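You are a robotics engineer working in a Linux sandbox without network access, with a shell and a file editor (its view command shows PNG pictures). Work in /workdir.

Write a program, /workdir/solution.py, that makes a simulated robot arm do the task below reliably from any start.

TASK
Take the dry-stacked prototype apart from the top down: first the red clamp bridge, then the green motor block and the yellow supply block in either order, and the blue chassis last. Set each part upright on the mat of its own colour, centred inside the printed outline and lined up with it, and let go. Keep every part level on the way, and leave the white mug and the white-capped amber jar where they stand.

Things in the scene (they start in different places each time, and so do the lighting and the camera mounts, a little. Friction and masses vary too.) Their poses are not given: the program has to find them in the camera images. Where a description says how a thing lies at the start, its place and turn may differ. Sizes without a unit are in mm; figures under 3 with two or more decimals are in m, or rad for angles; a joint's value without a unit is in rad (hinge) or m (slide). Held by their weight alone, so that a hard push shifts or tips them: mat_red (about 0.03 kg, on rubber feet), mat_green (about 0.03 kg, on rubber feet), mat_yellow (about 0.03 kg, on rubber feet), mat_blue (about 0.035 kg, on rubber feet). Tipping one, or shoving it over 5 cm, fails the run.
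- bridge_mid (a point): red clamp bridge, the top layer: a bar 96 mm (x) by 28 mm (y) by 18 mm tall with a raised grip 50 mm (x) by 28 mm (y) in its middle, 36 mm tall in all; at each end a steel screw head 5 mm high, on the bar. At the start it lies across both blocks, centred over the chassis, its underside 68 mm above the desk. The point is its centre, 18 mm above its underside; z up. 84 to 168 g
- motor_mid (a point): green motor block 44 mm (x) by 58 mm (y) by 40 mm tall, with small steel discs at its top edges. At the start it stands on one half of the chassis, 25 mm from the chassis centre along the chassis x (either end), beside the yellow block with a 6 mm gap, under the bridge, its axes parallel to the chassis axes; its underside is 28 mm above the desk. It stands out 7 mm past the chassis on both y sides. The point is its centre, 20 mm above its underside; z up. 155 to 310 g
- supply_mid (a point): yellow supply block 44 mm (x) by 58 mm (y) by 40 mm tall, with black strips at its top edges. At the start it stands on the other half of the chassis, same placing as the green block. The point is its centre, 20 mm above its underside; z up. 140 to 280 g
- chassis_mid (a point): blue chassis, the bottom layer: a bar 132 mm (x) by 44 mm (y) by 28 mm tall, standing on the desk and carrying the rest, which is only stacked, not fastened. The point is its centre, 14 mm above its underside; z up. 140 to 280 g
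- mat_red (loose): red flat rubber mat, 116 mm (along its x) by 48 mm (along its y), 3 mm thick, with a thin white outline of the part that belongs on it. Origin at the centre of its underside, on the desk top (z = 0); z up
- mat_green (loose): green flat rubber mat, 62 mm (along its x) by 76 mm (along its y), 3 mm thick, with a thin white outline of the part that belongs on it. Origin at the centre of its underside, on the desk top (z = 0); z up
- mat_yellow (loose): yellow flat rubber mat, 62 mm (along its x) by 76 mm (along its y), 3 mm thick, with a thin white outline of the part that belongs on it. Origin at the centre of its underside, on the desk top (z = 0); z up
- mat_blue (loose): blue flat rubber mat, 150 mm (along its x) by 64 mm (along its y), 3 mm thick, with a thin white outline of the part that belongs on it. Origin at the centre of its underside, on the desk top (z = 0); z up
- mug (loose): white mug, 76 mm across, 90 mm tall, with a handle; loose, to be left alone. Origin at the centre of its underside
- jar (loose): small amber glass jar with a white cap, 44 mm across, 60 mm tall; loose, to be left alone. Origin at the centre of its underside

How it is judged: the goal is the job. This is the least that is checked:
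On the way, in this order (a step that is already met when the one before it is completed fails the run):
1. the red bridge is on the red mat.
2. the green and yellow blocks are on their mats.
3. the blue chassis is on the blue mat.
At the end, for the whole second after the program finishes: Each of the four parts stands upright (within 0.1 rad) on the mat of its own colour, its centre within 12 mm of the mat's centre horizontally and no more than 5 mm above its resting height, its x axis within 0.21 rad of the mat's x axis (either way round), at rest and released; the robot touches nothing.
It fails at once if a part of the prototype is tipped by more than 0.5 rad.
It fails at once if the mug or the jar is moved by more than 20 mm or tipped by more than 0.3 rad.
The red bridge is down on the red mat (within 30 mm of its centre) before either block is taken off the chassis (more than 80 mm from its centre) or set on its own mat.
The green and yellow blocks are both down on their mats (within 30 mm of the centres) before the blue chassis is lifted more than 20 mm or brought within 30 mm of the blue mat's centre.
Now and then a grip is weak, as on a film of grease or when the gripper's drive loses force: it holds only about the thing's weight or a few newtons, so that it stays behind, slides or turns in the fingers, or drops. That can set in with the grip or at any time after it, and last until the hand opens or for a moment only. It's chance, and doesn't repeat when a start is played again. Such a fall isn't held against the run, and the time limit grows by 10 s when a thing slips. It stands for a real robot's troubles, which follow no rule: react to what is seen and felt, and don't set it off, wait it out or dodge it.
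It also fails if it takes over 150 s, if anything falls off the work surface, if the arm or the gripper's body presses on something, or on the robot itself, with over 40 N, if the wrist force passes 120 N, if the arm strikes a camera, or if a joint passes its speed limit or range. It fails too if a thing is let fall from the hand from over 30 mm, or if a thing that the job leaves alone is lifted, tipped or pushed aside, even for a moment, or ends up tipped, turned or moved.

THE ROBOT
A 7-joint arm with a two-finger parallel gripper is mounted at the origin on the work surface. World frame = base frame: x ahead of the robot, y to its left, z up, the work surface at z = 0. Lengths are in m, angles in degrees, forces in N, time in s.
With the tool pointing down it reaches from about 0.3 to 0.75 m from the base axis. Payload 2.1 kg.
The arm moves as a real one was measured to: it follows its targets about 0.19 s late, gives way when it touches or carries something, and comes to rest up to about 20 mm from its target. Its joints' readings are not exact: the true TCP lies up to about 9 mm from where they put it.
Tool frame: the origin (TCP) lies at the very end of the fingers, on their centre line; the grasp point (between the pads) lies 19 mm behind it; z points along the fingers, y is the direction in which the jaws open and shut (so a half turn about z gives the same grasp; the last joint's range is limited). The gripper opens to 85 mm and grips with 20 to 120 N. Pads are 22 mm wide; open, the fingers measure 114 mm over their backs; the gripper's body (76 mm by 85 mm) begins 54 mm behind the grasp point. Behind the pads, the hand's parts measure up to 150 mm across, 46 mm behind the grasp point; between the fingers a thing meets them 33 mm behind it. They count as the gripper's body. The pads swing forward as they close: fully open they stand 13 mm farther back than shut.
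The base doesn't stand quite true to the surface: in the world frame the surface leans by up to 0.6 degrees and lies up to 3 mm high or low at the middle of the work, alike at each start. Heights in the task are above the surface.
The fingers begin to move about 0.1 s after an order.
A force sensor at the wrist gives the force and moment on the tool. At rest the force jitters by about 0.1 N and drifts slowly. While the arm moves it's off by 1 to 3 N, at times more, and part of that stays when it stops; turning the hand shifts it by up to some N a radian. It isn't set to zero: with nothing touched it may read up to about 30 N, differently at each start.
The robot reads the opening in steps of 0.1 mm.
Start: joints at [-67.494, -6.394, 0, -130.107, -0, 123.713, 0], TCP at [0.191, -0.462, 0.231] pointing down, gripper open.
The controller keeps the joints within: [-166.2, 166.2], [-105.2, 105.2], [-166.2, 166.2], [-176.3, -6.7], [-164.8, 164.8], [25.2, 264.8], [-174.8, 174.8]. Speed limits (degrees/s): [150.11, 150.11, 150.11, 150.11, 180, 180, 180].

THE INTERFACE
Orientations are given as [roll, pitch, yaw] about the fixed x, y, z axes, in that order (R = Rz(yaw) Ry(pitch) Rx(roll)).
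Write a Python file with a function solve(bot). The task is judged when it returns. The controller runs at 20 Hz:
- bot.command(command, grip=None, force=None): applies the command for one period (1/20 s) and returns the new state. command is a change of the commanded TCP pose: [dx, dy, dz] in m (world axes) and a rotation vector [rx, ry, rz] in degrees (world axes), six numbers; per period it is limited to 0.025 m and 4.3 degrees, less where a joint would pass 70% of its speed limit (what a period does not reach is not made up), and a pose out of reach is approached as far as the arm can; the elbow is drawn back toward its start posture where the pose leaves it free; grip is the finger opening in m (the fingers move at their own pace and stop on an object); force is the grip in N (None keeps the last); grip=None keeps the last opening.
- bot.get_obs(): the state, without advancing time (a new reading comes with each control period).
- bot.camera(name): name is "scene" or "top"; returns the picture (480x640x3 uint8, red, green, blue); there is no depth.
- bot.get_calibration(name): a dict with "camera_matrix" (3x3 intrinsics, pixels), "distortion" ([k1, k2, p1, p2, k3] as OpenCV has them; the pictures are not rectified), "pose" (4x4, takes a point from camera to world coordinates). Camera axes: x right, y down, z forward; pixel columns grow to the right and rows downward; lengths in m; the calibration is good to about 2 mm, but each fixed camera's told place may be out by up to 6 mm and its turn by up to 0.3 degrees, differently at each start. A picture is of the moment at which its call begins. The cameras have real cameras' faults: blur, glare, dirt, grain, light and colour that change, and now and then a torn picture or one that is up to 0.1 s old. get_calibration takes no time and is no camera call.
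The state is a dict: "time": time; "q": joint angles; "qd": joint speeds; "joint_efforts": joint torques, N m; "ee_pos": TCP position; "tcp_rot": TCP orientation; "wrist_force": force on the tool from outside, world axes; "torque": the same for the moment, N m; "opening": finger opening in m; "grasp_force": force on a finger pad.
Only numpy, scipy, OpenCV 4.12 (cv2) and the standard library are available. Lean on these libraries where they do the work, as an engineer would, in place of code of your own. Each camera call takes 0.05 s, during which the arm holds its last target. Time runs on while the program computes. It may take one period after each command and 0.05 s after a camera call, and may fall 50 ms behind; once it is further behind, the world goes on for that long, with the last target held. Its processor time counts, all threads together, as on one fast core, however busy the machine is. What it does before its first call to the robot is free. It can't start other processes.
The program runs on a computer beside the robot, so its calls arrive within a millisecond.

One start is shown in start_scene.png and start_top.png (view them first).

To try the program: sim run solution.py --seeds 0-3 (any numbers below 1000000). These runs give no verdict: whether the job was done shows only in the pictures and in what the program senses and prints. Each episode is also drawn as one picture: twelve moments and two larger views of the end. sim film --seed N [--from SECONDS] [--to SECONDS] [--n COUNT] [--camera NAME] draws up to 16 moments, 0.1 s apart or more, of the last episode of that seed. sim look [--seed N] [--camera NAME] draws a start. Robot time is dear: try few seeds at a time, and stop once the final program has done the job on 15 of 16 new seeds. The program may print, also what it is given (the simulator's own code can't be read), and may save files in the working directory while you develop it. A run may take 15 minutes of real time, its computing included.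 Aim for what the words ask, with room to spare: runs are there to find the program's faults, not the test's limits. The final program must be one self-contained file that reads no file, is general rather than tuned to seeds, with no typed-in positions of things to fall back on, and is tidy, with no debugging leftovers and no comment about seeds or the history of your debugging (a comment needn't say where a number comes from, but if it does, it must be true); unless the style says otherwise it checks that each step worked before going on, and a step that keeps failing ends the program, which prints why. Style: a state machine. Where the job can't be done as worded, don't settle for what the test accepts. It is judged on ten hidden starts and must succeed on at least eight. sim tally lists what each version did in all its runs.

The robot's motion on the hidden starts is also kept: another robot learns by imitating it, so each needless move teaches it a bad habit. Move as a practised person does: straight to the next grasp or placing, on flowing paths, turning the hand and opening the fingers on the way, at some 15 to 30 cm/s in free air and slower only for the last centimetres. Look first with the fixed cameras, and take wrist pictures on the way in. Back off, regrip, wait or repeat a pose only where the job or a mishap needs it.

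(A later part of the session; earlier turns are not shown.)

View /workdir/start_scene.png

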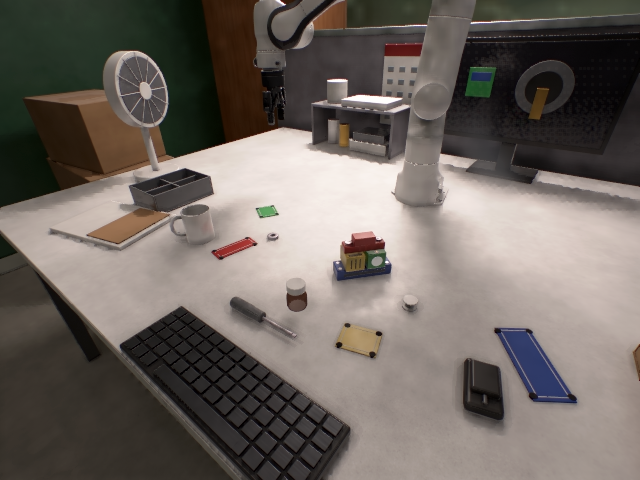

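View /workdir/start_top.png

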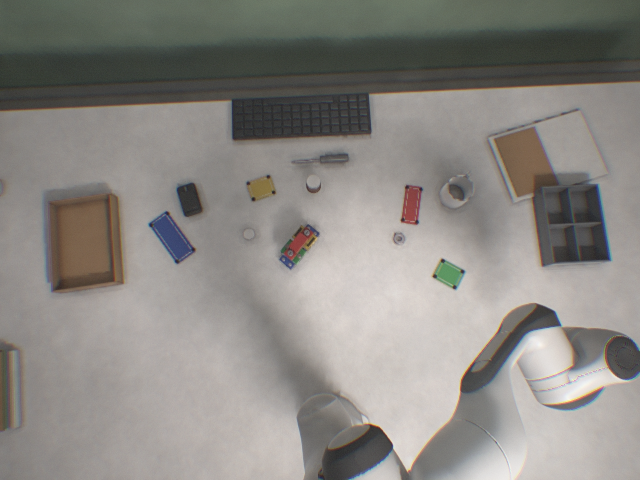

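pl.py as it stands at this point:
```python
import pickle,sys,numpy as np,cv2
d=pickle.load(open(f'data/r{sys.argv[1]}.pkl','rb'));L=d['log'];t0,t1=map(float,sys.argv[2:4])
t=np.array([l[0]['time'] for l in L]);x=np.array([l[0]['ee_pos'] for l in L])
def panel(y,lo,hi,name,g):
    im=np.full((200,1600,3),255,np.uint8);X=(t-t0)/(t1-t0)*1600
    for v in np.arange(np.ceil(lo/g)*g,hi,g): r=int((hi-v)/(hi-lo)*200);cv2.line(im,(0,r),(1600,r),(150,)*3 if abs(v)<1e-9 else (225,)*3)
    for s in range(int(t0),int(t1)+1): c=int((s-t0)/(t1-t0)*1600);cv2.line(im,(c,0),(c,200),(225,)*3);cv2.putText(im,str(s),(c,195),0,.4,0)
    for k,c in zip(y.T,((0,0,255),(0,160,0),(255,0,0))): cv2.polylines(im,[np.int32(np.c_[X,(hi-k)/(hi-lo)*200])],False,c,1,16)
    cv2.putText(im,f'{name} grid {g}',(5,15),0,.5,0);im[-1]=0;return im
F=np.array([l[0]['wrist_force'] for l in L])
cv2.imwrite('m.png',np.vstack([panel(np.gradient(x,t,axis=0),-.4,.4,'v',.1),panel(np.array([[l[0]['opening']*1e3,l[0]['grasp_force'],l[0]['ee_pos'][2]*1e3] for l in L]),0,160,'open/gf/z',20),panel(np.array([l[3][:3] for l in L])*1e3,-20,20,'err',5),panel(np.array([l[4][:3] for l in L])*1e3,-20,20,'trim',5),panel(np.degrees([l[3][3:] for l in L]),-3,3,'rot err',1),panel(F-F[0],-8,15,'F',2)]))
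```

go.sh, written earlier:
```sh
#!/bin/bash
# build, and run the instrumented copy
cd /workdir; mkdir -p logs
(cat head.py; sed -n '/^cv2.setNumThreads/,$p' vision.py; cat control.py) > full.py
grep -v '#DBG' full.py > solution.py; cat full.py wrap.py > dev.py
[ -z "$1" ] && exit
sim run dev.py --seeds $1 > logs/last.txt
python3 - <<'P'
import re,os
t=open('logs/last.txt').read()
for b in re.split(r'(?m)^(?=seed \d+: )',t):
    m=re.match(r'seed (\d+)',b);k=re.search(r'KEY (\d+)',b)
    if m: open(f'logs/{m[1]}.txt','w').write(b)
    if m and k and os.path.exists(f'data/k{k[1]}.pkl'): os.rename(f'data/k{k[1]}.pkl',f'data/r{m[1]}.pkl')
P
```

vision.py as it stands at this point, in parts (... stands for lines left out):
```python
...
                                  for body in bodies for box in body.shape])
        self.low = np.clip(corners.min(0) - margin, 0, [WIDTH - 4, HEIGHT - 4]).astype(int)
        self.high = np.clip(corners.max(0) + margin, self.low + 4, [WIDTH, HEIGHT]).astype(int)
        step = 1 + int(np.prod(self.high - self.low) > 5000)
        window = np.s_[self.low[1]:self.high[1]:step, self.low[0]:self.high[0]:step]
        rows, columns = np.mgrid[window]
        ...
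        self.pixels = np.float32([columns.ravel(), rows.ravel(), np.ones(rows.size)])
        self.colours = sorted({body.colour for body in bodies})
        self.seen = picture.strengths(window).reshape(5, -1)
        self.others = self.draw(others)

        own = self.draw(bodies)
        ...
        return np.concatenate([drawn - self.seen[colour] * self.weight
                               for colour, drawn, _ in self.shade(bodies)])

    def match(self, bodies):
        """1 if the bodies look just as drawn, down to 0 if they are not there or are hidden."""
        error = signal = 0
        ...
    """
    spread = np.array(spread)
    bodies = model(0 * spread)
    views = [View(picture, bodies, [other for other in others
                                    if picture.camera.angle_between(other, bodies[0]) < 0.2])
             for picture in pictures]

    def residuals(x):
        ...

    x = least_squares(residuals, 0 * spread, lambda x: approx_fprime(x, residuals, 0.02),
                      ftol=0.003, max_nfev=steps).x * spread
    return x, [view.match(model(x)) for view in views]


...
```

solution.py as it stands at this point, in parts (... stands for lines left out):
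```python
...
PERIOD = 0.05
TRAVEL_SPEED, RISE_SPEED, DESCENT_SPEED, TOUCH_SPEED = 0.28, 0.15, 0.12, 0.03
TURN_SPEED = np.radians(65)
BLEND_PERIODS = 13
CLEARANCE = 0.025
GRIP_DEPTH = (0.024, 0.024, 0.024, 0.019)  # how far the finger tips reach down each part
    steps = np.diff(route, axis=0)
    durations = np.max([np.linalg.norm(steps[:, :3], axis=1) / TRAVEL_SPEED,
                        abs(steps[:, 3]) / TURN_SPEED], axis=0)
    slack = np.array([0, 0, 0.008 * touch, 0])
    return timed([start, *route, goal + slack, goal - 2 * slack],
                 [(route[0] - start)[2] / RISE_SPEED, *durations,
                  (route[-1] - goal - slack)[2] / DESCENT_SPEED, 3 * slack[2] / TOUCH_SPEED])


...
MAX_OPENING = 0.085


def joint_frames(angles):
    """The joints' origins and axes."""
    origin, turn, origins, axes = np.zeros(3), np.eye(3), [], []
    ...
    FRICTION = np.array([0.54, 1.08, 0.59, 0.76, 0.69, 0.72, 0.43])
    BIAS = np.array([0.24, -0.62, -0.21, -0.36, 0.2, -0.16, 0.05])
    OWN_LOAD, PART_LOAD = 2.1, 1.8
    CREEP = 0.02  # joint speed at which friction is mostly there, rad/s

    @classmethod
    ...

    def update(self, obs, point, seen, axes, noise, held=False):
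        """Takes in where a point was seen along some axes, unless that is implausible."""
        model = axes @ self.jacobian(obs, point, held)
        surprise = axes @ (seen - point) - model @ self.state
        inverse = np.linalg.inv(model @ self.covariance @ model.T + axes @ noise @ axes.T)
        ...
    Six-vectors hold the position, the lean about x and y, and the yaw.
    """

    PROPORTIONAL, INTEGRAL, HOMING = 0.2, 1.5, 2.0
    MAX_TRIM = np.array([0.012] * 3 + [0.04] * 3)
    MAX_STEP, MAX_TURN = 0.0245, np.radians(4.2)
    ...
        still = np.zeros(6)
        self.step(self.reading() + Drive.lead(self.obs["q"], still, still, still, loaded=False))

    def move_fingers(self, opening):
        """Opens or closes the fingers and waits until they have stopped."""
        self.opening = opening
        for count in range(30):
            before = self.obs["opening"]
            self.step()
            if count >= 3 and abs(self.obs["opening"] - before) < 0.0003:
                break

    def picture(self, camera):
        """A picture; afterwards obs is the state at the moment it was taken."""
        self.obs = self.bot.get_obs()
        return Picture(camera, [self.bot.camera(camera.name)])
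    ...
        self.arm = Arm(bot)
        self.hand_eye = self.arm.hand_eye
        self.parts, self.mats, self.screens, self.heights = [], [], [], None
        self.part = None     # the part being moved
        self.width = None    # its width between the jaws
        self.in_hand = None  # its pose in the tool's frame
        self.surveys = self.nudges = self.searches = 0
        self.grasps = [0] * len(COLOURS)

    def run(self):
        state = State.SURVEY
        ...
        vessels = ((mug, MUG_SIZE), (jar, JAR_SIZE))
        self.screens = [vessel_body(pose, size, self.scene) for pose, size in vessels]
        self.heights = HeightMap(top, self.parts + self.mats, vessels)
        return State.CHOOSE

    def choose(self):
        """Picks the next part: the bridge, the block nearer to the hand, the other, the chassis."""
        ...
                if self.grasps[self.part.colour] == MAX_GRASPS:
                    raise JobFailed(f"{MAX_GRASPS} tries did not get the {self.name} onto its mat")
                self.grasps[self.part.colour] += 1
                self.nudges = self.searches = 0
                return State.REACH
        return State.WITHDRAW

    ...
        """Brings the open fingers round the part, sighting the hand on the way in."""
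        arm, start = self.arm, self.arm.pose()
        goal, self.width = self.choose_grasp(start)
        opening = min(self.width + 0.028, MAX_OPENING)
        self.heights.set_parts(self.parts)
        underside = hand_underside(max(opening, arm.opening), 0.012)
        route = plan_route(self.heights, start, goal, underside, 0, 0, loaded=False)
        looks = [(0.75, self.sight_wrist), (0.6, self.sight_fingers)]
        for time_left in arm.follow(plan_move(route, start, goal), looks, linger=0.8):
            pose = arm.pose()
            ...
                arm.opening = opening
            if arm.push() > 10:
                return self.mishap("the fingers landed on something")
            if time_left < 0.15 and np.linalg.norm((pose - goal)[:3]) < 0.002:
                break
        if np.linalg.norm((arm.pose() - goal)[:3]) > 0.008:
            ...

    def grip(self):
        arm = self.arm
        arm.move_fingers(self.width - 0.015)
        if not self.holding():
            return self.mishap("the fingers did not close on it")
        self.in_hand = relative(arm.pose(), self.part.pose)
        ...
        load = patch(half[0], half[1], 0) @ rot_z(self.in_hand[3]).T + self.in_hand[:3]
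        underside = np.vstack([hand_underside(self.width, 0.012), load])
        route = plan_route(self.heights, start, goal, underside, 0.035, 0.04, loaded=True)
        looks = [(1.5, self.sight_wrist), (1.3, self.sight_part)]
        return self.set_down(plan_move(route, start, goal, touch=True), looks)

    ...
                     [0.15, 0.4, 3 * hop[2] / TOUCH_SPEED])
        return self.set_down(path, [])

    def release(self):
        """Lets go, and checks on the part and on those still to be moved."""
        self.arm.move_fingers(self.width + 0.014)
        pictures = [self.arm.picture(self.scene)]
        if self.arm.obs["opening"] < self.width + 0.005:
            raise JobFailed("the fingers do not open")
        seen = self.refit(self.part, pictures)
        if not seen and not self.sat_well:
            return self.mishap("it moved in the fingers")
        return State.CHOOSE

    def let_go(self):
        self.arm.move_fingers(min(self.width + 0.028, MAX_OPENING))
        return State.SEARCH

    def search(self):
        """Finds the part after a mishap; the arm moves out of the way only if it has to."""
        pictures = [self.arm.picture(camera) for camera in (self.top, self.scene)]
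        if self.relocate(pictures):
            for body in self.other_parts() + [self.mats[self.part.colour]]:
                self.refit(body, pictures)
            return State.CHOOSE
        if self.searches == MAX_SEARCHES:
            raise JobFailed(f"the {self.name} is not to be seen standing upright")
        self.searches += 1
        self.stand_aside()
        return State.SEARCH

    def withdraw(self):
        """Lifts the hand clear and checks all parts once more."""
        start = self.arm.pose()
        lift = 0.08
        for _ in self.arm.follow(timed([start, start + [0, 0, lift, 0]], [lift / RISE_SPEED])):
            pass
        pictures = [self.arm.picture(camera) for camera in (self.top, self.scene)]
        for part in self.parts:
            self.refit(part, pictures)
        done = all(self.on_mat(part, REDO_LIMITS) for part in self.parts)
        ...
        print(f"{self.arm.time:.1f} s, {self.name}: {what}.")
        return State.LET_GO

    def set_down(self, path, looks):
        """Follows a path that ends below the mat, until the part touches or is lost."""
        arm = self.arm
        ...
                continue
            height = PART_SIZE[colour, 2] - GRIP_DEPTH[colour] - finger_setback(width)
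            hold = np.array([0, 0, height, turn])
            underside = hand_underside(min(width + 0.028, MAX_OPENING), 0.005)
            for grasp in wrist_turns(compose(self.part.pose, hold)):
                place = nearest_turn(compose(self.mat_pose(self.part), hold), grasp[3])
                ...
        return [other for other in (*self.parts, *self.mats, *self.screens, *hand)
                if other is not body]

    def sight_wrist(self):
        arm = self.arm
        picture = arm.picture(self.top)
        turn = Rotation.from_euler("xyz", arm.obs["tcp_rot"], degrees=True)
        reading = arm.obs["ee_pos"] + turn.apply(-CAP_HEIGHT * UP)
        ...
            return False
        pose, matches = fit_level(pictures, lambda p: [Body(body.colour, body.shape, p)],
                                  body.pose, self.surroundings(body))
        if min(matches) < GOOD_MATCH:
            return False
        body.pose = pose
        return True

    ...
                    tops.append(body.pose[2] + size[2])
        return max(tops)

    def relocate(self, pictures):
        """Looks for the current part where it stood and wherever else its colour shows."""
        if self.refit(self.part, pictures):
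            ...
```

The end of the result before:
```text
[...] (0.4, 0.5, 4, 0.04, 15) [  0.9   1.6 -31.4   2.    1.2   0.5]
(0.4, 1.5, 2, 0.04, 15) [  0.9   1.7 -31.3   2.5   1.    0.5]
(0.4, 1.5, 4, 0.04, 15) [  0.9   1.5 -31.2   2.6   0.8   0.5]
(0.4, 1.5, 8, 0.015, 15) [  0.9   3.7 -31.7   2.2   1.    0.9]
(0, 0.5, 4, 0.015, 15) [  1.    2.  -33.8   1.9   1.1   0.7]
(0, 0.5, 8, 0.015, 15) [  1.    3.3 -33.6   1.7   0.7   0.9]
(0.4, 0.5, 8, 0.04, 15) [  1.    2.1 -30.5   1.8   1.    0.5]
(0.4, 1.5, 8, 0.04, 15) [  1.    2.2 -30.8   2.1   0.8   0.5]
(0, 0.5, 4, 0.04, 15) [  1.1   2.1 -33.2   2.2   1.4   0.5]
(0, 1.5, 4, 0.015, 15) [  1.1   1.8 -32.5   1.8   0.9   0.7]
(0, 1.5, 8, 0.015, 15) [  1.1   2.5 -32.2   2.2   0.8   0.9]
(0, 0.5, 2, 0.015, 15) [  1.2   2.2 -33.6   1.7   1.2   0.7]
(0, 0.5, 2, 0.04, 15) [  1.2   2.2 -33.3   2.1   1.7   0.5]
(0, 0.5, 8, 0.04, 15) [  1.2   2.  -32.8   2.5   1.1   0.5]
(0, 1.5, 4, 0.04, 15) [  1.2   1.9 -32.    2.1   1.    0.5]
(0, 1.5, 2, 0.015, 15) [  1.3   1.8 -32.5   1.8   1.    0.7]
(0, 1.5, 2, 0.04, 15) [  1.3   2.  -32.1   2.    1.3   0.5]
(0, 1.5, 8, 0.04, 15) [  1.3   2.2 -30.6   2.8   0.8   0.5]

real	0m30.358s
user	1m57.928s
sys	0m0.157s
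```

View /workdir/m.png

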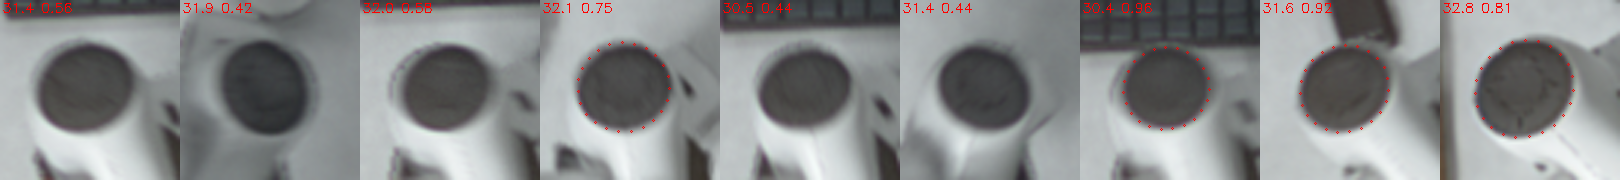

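```bash
cd /workdir; cat > ed.py <<'E'
def edit(f,*pairs):
    s=open(f).read()
    for p in pairs:
        if len(p)==2:
            assert s.count(p[0])==1,(s.count(p[0]),p[0]); s=s.replace(*p)
        else:
            a=s.index(p[0]);b=s.index(p[1],a);s=s[:a]+p[2]+s[b:]
    open(f,'w').write(s)
E
python3 - <<'E'
from ed import edit
edit('vision.py',('    def match(','\n\ndef fit(','''    def judge(self, bodies):
        """The match, from 0 (absent or hidden) to 1, and how much misfit the bodies explain."""
        error = error_without = signal = 0
        for colour, drawn, own in self.shade(bodies):
            near = cv2.dilate(own.reshape(self.size), np.ones((7, 7))).ravel() > 0.1
            seen = self.seen[colour] * self.weight
            backdrop = self.weight * sum(layer.faces.sum(0) for layer in self.others
                                         if layer.colour == colour)
            backdrop *= backdrop @ seen / (backdrop @ backdrop + 1)
            error += np.sum((drawn - seen)[near] ** 2)
            error_without += np.sum((backdrop - seen)[near] ** 2)
            signal += np.sum(own ** 2)
        if signal < 15 or error > error_without:
            return 0, 0
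        return max(0, 1 - error / signal), (error_without - error) * self.step ** 2
'''),
("        step = 1 + int(np.prod(self.high","        self.step = step = 1 + int(np.prod(self.high"),
("view.match(model(x))","view.judge(model(x))[0]"))
edit('control.py',
("0.2, 1.5, 2.0","0.4, 1.2, 3.0"),("CREEP = 0.02 ","CREEP = 0.025 "),("BLEND_PERIODS = 13","BLEND_PERIODS = 15"),
("0.008 * touch","0.012 * touch"),("goal - 2 * slack","goal - slack"),("3 * slack[2]","2 * slack[2]"),
("        model = axes @ self.jac","        self.covariance[:3, :3] += 0.0005 ** 2 * np.eye(3)\n        model = axes @ self.jac"),
("    def move_fingers","    def picture",'''    def await_fingers(self, since):
        """Waits until the fingers, ordered to move at that time, have stopped."""
        while self.time < since + 1.5:
            before = self.obs["opening"]
            self.step()
            stalled = self.time > since + 0.2 and abs(self.obs["opening"] - before) < 0.0005
            if stalled or abs(self.obs["opening"] - self.opening) < 0.002:
                break

'''),
("        self.part = None     #","        self.pictures = []   # taken since the hand last touched anything\n        self.part = None     #"),
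("        self.surveys = self.n","        self.sat_well = False  # whether it touched the mat at the expected height\n        self.surveys = self.n"),
("vessels)\n        return State.CHOOSE","vessels)\n        self.sight_wrist(top)\n        return State.CHOOSE"),
("                self.nudges = self.searches = 0\n","                self.nudges = self.searches = 0\n                self.refit(self.part, self.pictures)\n"),
("opening = min(self.width + 0.028, MAX_OPENING)\n        self.h","opening = spread_for(self.width) if self.pictures else arm.opening\n        self.h"),
("hand_underside(min(width + 0.028, MAX_OPENING), 0.005)","hand_underside(spread_for(width), 0.005)"),
("def joint_frames",'def spread_for(width):\n    """The opening that leaves room on both sides of a part."""\n    return min(width + 0.028, MAX_OPENING)\n\n\ndef joint_frames'),
("[(0.75, self.sight_wrist), (0.6, self.sight_fingers)]","[(0.8, self.sight_fingers), (0.7, self.sight_wrist)]"),
("time_left < 0.15 and np.linalg.norm((pose - goal)[:3]) < 0.002","time_left < 0.3 and np.linalg.norm((pose - goal)[:3]) < 0.002"),
("        arm.move_fingers(self.width - 0.015)\n","        self.move_fingers(self.width - 0.015)\n"),
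("[(1.5, self.sight_wrist), (1.3, self.sight_part)]","[(1.5, self.sight_part), (1.4, self.sight_wrist)]"),
("    def release","    def withdraw",'''    def release(self):
        """Lets go, and checks that the part stands where it was put."""
        top = self.move_fingers(self.width + 0.014)
        self.pictures = [top, self.arm.picture(self.scene)]
        if self.arm.obs["opening"] < self.width + 0.005:
            raise JobFailed("the fingers do not open")
        if self.refit(self.part, self.pictures[1:]) or self.sat_well:
            return State.CHOOSE
        return self.mishap("it moved in the fingers")

    def let_go(self):
        """Opens the fingers after a mishap."""
        self.move_fingers(spread_for(self.width))
        return State.SEARCH

    def search(self):
        """Finds the part after a mishap; the arm moves out of the way only if it has to."""
        self.pictures = [self.arm.picture(camera) for camera in (self.top, self.scene)]
        if self.relocate(GOOD_MATCH - 0.05 * self.searches):
            for body in self.other_parts() + self.mats:
                self.refit(body, self.pictures)
            return State.CHOOSE
        if self.searches == MAX_SEARCHES:
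            raise JobFailed(f"the {self.name} is not to be seen standing upright")
        self.searches += 1
        self.stand_aside()
        return State.SEARCH

'''),
('''        pictures = [self.arm.picture(camera) for camera in (self.top, self.scene)]
        for part in self.parts:
            self.refit(part, pictures)''','''        self.pictures = [self.arm.picture(camera) for camera in (self.top, self.scene)]
        for part in self.parts:
            self.refit(part, self.pictures)'''),
("    def set_down",'''    def move_fingers(self, opening):
        """Opens or closes the fingers, sighting the wrist meanwhile. Returns that picture."""
        arm, since = self.arm, self.arm.time
        arm.opening = opening
        arm.rest()
        top = arm.picture(self.top)
        self.sight_wrist(top)
        arm.await_fingers(since)
        return top

    def set_down'''),
('''    def sight_wrist(self):
        arm = self.arm
        picture = arm.picture(self.top)''','''    def sight_wrist(self, picture=None):
        arm = self.arm
        picture = picture or arm.picture(self.top)'''),
('''        if min(matches) < GOOD_MATCH:
            return False
''','''        if min(matches) < GOOD_MATCH:
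            return self.refit(body, [p for p, match in zip(pictures, matches) if match > min(matches)])
'''),
("    def relocate","\n\ndef solve",'''    def relocate(self, least_match):
        """Looks for the current part where it stood, under the hand and where its colour shows."""
        colour, others = self.part.colour, self.surroundings(self.part)
        middle = PART_SIZE[colour, 2] / 2
        places = [self.part.pose[:3], self.arm.pose()[:3]]
        for picture in self.pictures:
            camera = picture.camera
            for pose, _ in blobs(camera, colour_mask(picture.strengths()[colour]), middle):
                for level in STACK_LEVELS:
                    place = camera.on_level(camera.project(pose[:3]), level + middle)
                    if abs(self.support_height(place) - level) < 0.005:
                        places.append(place)

        def make(pose):
            return [part_body(colour, pose)]

        def evidence(pose):
            return sum(View(picture, make(pose), others).judge(make(pose))[1]
                       for picture in self.unblocked(self.pictures, pose[:3]))

        guesses = [np.r_[place[:2], self.support_height(place), self.part.pose[3] + turn]
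                   for place in places for turn in np.arange(0, np.pi, np.pi / 6)]
        found = []
        for guess in sorted(guesses, key=evidence)[-3:]:
            pictures = self.unblocked(self.pictures, guess[:3])
            if pictures:
                pose, matches = fit_level(pictures, make, guess, others, 15)
                print("   relocate", (pose * 1e3).round(), np.round(matches, 2), evidence(pose))  #DBG
                if max(matches) > least_match and abs(self.support_height(pose) - pose[2]) < 0.005:
                    found.append(pose)
        if found:
            self.part.pose = max(found, key=evidence)
        return bool(found)
'''))
edit('vision.py',('''    views = [View(picture, bodies, [other for other in others
                                    if picture.camera.angle_between(other, bodies[0]) < 0.2])
             for picture in pictures]''','''    views = [View(picture, bodies, others) for picture in pictures]'''),
("self.draw(others)","self.draw(other for other in others\n                                if self.camera.angle_between(other, bodies[0]) < 0.25)"))
E
./go.sh 0-2; cat logs/last.txt; python3 pl.py 1 0 22
```

View /workdir/m.png

```text
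seed 0: stopped at 9.20 s: the program stopped with an error, or used up its computing time (9.2 s, 0.35 s of it while the program computed)
  peaks (forces smoothed over 0.04 s; joint_speed as a share of its limit): {'wrist_N': 25.26, 'joint_speed': 0.4}
  printed:
    Traceback (most recent call last):
      File "/workdir/dev.py", line 1266, in solve
        try: j.run()
             ~~~~~^^
      File "/workdir/dev.py", line 881, in run
        state = getattr(self, state.name.lower())()
      File "/workdir/dev.py", line 1029, in search
        if self.relocate(GOOD_MATCH - 0.05 * self.searches):
           ~~~~~~~~~~~~~^^^^^^^^^^^^^^^^^^^^^^^^^^^^^^^^^^^
      File "/workdir/dev.py", line 1222, in relocate
        for level in STACK_LEVELS:
                     ^^^^^^^^^^^^
    NameError: name 'STACK_LEVELS' is not defined
    KEY 588953
    0.00 SURVEY
       cap [32.06  0.4 ]
    0.65 CHOOSE
    0.65 REACH
       fingers 0.71
       3.15 kf sight_fingers [ 0.8 -4.7] 0.7
       cap [33.84  0.69]
       3.25 kf sight_wrist [-0.5 -5.3] 1.4
       reach err [ 0.2  0.3 -1.7  5.1] 0.0 red bridge 0.028
    3.85 GRIP
       cap [33.74  0.77]
       3.90 kf sight_wrist [ 0.2 -1. ] 0.2
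       grip 0.02726 49.75818123668432 [-1.2000e+00 -1.9000e+00 -1.1000e+01  6.2807e+03]
       4.40 kf grip [-0.  0.] 0.0
    4.40 CARRY
       part 0.83
       6.20 kf sight_part [ 2.3 -0.4] 0.7
       cap [32.19  0.69]
       6.30 kf sight_wrist [ 1.4 -1.8] 0.7
       touch -1.9 [  6.  -1. -28.] [-0.2 -0.3  0.1  0.1 -0.1  5.7] [ 0.7  1.7 -0.6  2.9 -0.7  2.3] est [2.9 1.7]
    6.90 INSPECT
       refit 0 [0.81] moved [ 1.2  1.8  0.  -6.8] vs mat [ 2.3 -1.2] -0.009
       6.90 kf inspect [1.2 1.8 1.8] 1.5
    6.95 RELEASE
       cap [32.22  0.6 ]
       refit 0 [0.86] moved [  0.4   1.1   0.  -33.9] vs mat [ 2.7 -2.3] -0.043
    7.20 CHOOSE
    7.20 REACH
       fingers 0.78
       8.85 kf sight_fingers [2.2 2. ] 1.2
    8.9 s, yellow block: the fingers landed on something.
    8.95 LET_GO
       cap [33.95  0.83]
       9.00 kf sight_wrist [ 0.2 -1. ] 0.1
    9.10 SEARCH
seed 1: stopped at 20.64 s: the program stopped with an error, or used up its computing time (20.64 s, 0.34 s of it while the program computed)
  peaks (forces smoothed over 0.04 s; joint_speed as a share of its limit): {'wrist_N': 9.79, 'joint_speed': 0.37}
  printed:
    Traceback (most recent call last):
      File "/workdir/dev.py", line 1266, in solve
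        try: j.run()
             ~~~~~^^
      File "/workdir/dev.py", line 881, in run
        state = getattr(self, state.name.lower())()
      File "/workdir/dev.py", line 1029, in search
        if self.relocate(GOOD_MATCH - 0.05 * self.searches):
           ~~~~~~~~~~~~~^^^^^^^^^^^^^^^^^^^^^^^^^^^^^^^^^^^
      File "/workdir/dev.py", line 1222, in relocate
        for level in STACK_LEVELS:
                     ^^^^^^^^^^^^
    NameError: name 'STACK_LEVELS' is not defined
    KEY 526183
    0.00 SURVEY
       cap [31.71  0.42]
    0.64 CHOOSE
    0.64 REACH
       fingers 0.76
       3.89 kf sight_fingers [ 7.2 -2.9] 2.3
       cap [31.88  0.73]
       3.99 kf sight_wrist [ 1.5 -4.5] 1.3
       reach err [-0.2  0.7 -1.8  2.5] -0.35 red bridge 0.028
    4.94 GRIP
       cap [32.    0.67]
       4.99 kf sight_wrist [ 1.1 -1.1] 0.3
       grip 0.02726 50.201498195528984 [-2.0000e-01  1.2000e+00 -9.4000e+00  6.2898e+03]
       5.49 kf grip [ 0. -0.] 0.0
    5.49 CARRY
       part 0.92
       8.19 kf sight_part [2.2 5.7] 3.8
       cap [32.43  0.71]
       8.29 kf sight_wrist [ 0.1 -1.2] 0.1
       touch 0.4 [11. -5. -3.] [-0.1  0.   0.1  1.7  0.8  4. ] [ 0.8  0.4 -3.2  1.3 -0.7  2.7] est [ 0.5 -0.2]
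    8.99 INSPECT
       refit 0 [0.92] moved [ 4.9  4.9  0.  -9.4] vs mat [7.7 0.4] -0.012
       8.99 kf inspect [ 4.9  4.9 -0.3] 9.1
    9.04 NUDGE
       touch 0.3 [  0.  -1. -33.] [ 0.1 -0.1  0.2  0.2  0.1 31.6] [-0.8 -0.8 -1.  -3.5 -0.6  4.4] est [-0.  -0.3]
    10.34 INSPECT
       refit 0 [0.86] moved [  0.3   0.5   0.  -29.3] vs mat [ 0.7 -0.7] -0.023
       10.34 kf inspect [ 0.3  0.5 -0.6] 0.4
    10.39 RELEASE
       cap [32.53  0.73]
       10.44 kf sight_wrist [2.1 1.4] 1.0
       refit 0 [0.91] moved [  0.1   0.5   0.  -22.5] vs mat [ 1.  -0.4] -0.046
    10.64 CHOOSE
       refit 2 [0.94 0.94] moved [ 2.3  0.2  0.  -4.1] vs mat [-162.8 -188.4] -0.374
    10.64 REACH
       fingers 0.8
       13.34 kf sight_fingers [-1.5 -1.3] 0.2
       cap [32.45  0.83]
       13.44 kf sight_wrist [ 1.8 -1.7] 0.8
       reach err [ 0.  -0.2  0.6 -0.8] 0.25 yellow block 0.058
    13.79 GRIP
       cap [32.61  0.81]
       13.84 kf sight_wrist [ 1.4 -1.1] 0.5
       grip 0.057188 56.12596571445465 [-8.0000e-01  2.0000e-01 -1.2800e+01  6.2838e+03]
       14.19 kf grip [ 0.1 -0. ] 0.0
    14.19 CARRY
       part 0.94
       15.99 kf sight_part [ 0.6 -1.4] 0.8
       cap [33.18  0.96]
       16.09 kf sight_wrist [-0.4 -0.6] 0.0
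       touch -0.7 [ 19.   0. -10.] [-0.2  0.1  0.   0.1  2.3  6.1] [ 0.9  0.2  0.1  2.  -0.4 -0.4] est [ 1.7 -0.2]
    16.69 INSPECT
       refit 2 [0.94] moved [-1. -1.  0. -9.] vs mat [2.  0.8] -0.009
       16.69 kf inspect [-1.  -1.   0.7] 1.0
    16.74 RELEASE
       cap [33.36  0.94]
       16.79 kf sight_wrist [-0.6 -0.7] 0.2
       refit 2 [0.94] moved [-0.   0.1  0.   4.3] vs mat [2.  0.7] -0.005
    16.99 CHOOSE
       refit 1 [0.92 0.93] moved [  2.3   0.3   0.  -26.6] vs mat [  29.7 -367.5] -0.222
    16.99 REACH
       fingers 0.75
       18.69 kf sight_fingers [0.  0.2] 0.0
       cap [32.36  0.69]
       18.79 kf sight_wrist [ 0.2 -0.2] 0.0
       reach err [-0.5  0.1  0.8  0.9] 0.25 green block 0.058
    19.14 GRIP
       cap [32.37  0.62]
       grip 0.057072 56.53144955635071 [-2.0000e-01 -4.0000e-01 -1.3600e+01  6.2823e+03]
       19.54 kf grip [ 0.2 -0. ] 0.0
    19.54 CARRY
    20.1 s, green block: it slipped out of the fingers.
    20.14 LET_GO
       cap [32.28  0.67]
       20.19 kf sight_wrist [-0.5 -1. ] 0.1
    20.54 SEARCH
seed 2: ran (34.54 s, 0.49 s of it while the program computed)
  peaks (forces smoothed over 0.04 s; joint_speed as a share of its limit): {'wrist_N': 12.99, 'joint_speed': 0.3}
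  printed:
    KEY 721587
    0.00 SURVEY
       cap [31.97  0.42]
    0.68 CHOOSE
    0.68 REACH
       fingers 0.93
       2.08 kf sight_fingers [ 0.1 -3.5] 0.2
       cap [32.62  0.6 ]
       reach err [ 0.4 -0.3  1.1  0.9] 0.25 red bridge 0.028
    2.53 GRIP
       cap [32.9   0.81]
       2.58 kf sight_wrist [-1.6 -3.3] 0.5
       grip 0.027144 50.234609842300415 [-1.40e+00 -1.70e+00 -1.29e+01  3.14e+03]
       3.13 kf grip [ 0. -0.] 0.0
    3.13 CARRY
       part 0.89
       6.03 kf sight_part [ 1.7 -1.8] 0.5
       cap [32.84  0.94]
       6.13 kf sight_wrist [-1.2 -1.9] 0.3
       touch 0.1 [ 6.  4. -2.] [-0.2  0.  -0.   2.3  1.2  7.7] [-1.4  0.2 -0.7  1.6  1.7 -0. ] est [-1. -1.]
    6.73 INSPECT
       refit 0 [0.86] moved [  2.3  -1.2   0.  -17.5] vs mat [-3.8 -1.5] -0.015
       6.73 kf inspect [ 2.3 -1.2 -0.1] 2.0
    6.78 NUDGE
       touch 0.5 [ 8.  3. -2.] [-0.   0.   0.1  0.3  1.9  6.8] [-0.9 -0.3 -1.3  3.   3.4  3.7] est [-0.1 -1.2]
    8.13 INSPECT
       refit 0 [0.84] moved [  1.1  -0.7   0.  -14. ] vs mat [-1.6 -1.6] 0.001
       8.13 kf inspect [ 1.1 -0.7 -0.5] 1.0
    8.18 RELEASE
       cap [33.04  0.98]
       8.23 kf sight_wrist [-1.3  0.8] 0.4
       refit 0 [0.78] moved [  0.5   0.8   0.  -22.2] vs mat [-1.7 -2.6] -0.021
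    8.43 CHOOSE
       refit 1 [0.93 0.94] moved [  0.4   1.2   0.  -12.1] vs mat [-95.1 537.8] -0.009
    8.43 REACH
       fingers 0.92
       11.28 kf sight_fingers [-0.7 -0.8] 0.1
       cap [32.88  0.81]
       11.38 kf sight_wrist [-0.5 -0.1] 0.0
       reach err [0.7 1.2 0.1 0.5] 0.25 green block 0.058
    11.73 GRIP
       cap [32.93  0.73]
       11.78 kf sight_wrist [-0.4 -0.2] 0.0
       grip 0.057188 55.68652868270874 [-6.0000e-01 -2.5000e+00 -1.2300e+01  3.1397e+03]
       12.13 kf grip [ 0. -0.] 0.0
    12.13 CARRY
       part 0.81
       14.93 kf sight_part [ 3.5 -2.2] 4.6
       cap [32.23  0.69]
       15.03 kf sight_wrist [0.9 0.1] 0.1
       touch -0.4 [  2.   3. -10.] [-0.  -0.   0.   0.3 -0.3  3.3] [ 0.5  1.8  0.8  1.3 -1.5  1.7] est [1.4 1.5]
    15.63 INSPECT
       refit 1 [0.71] moved [ -2.8   1.3   0.  -11.6] vs mat [4.2 1.7] -0.012
       15.63 kf inspect [0.3] 0.0
    15.68 RELEASE
       cap [32.48  0.92]
       15.73 kf sight_wrist [0.2 0.4] 0.0
       refit 1 [0.83] moved [-7.9 -2.   0.  15.4] vs mat [6.5 7.3] 0.015
    15.93 CHOOSE
       refit 1 [0.84] moved [-0.1 -0.1  0.   1.1] vs mat [6.5 7.5] 0.016
    15.93 REACH
       fingers 0.64
       cap [32.33  0.75]
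       16.73 kf sight_wrist [-0.1  0.3] 0.0
       reach err [-0.2 -1.3  1.2 -2.2] 0.2 green block 0.058
    17.18 GRIP
       cap [32.46  0.85]
       17.23 kf sight_wrist [0.1 0.3] 0.0
       grip 0.057188 54.25920367240906 [-1.2000e+00 -1.6000e+00 -1.4700e+01  3.1445e+03]
       17.58 kf grip [ 0. -0.] 0.0
    17.58 CARRY
       part 0.75
       cap [32.41  0.85]
       18.43 kf sight_wrist [-0.   0.2] 0.0
       touch 0.3 [  3.   2. -10.] [-0.4 -0.2 -0.4 -0.1 -0.1  5.7] [ 1.2  1.2  0.7  1.6 -1.7 -1.4] est [0.2 1.5]
    18.93 INSPECT
       refit 1 [0.7] moved [ 0.1 -1.2  0.  63.5] vs mat [-0.9  2. ] 0.065
       18.93 kf inspect [-0.7] 0.3
    18.98 RELEASE
       cap [32.49  0.83]
       19.03 kf sight_wrist [0.2 0.1] 0.0
       refit 1 [0.72] moved [ -2.   -1.5   0.  130.7] vs mat [0.6 3.4] 0.132
    19.23 CHOOSE
       refit 2 [0.95 0.93] moved [ -0.6   0.3   0.  -11.4] vs mat [ 95.2 118.8] -0.144
    19.23 REACH
       fingers 0.88
       21.88 kf sight_fingers [ 1.6 -2.1] 0.9
       cap [32.58  0.75]
       21.98 kf sight_wrist [-0.9 -0.7] 0.1
       reach err [-0.5  1.6 -0.4  0.6] 0.1 yellow block 0.058
    22.53 GRIP
       cap [32.7   0.62]
       grip 0.057304 55.656384229660034 [ 3.0000e-01 -2.2000e+00 -1.2600e+01  3.1388e+03]
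       22.93 kf grip [-0. -0.] 0.0
    22.93 CARRY
       part 0.92
       24.18 kf sight_part [0.3 1.9] 0.5
       cap [32.1   0.65]
       touch -1.5 [ 3. -1. -1.] [-0.  -0.1 -0.3  1.1  2.   5.4] [ 0.5 -0.4 -1.2 -1.2  0.2 -0. ] est [ 0.7 -0.2]
    24.93 INSPECT
       refit 2 [0.91] moved [  3.7   6.    0.  -17.5] vs mat [ 0.2 -7.2] -0.017
       24.93 kf inspect [3.7 6.  1.5] 13.6
    24.98 NUDGE
       touch -0.5 [  3.   2. -32.] [-0.   0.1  0.2 -0.1 -0.1  8.5] [ 0.3 -0.7 -1.2 -0.7 -2.2  3.9] est [0.2 1.1]
    26.28 INSPECT
       refit 2 [0.92] moved [  1.2   2.4   0.  -24.9] vs mat [ 0.1 -1.6] -0.011
       26.28 kf inspect [1.2 2.4 0.6] 3.9
    26.33 RELEASE
       cap [32.    0.73]
       26.38 kf sight_wrist [2.4 2.4] 2.1
       refit 2 [0.93] moved [1.5 2.2 0.  3.3] vs mat [-0.2 -4.2] -0.008
    26.58 CHOOSE
       refit 3 [0.95] moved [ 1.  -0.3  0.  -7.1] vs mat [-160.6 -278.7] -0.817
    26.58 REACH
       fingers 0.91
       27.88 kf sight_fingers [-1.7 -1.9] 0.9
       cap [32.58  0.83]
       27.98 kf sight_wrist [2.5 1.3] 1.3
       reach err [-0.8 -0.7  1.6  0.5] 0.25 blue chassis 0.044
    28.33 GRIP
       cap [32.8   0.73]
       28.38 kf sight_wrist [1.7 1.1] 0.8
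       grip 0.043152 52.73939609527588 [-0.0000e+00  1.2000e+00 -8.7000e+00  3.1406e+03]
       28.73 kf grip [-0.  0.] 0.0
    28.73 CARRY
       part 0.91
       30.73 kf sight_part [ 1.4 -1.5] 0.9
       cap [32.98  0.88]
       30.83 kf sight_wrist [2.6 0.4] 1.0
       touch -0.6 [  2.   5. -23.] [-0.1 -0.2 -0.1 -0.  -0.1 22.1] [ 1.   0.8  0.6 -0.3 -0.8 -2. ] est [-1.1 -0.1]
    31.38 INSPECT
       refit 3 [0.93] moved [ -1.9   1.2   0.  -37.7] vs mat [-2.2  1.2] -0.035
       31.38 kf inspect [-1.9  1.2  0.3] 2.5
    31.43 RELEASE
       cap [33.02  0.85]
       31.48 kf sight_wrist [ 2.7 -0.1] 1.5
       refit 3 [0.91] moved [ 0.4 -0.5  0.  20.7] vs mat [-1.9  0.7] -0.014
    31.68 CHOOSE
    31.68 WITHDRAW
       refit 0 [0.83 0.95] moved [-2.1 -0.7  0.   3.5] vs mat [-0.3  0.1] 0.005
       refit 1 [0.88 0.89] moved [ 6.2 -3.   0.  -4.9] vs mat [-7.  -0.2] -0.004
       refit 2 [0.94 0.94] moved [-2.6 -4.8  0.  10.3] vs mat [-0.1  1.2] 0.003
       refit 3 [0.96] moved [ 1.7 -0.2  0.  20.4] vs mat [-0.3  0.1] 0.006
    Done: all four parts are on their mats.
    kfstate [3.2, 4.1, 8.7, 3.0, -5.3, 0.4, 0.7, -0.2, 4.1, -2.0, 5.5, -1.2, -0.0, -0.2, 0.3, -0.0]
seed 0 drawn, picture: /workdir/pics/film_17_0.png
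seed 1 drawn, picture: /workdir/pics/film_17_1.png
seed 2 drawn, picture: /workdir/pics/film_17_2.png
3 run
```

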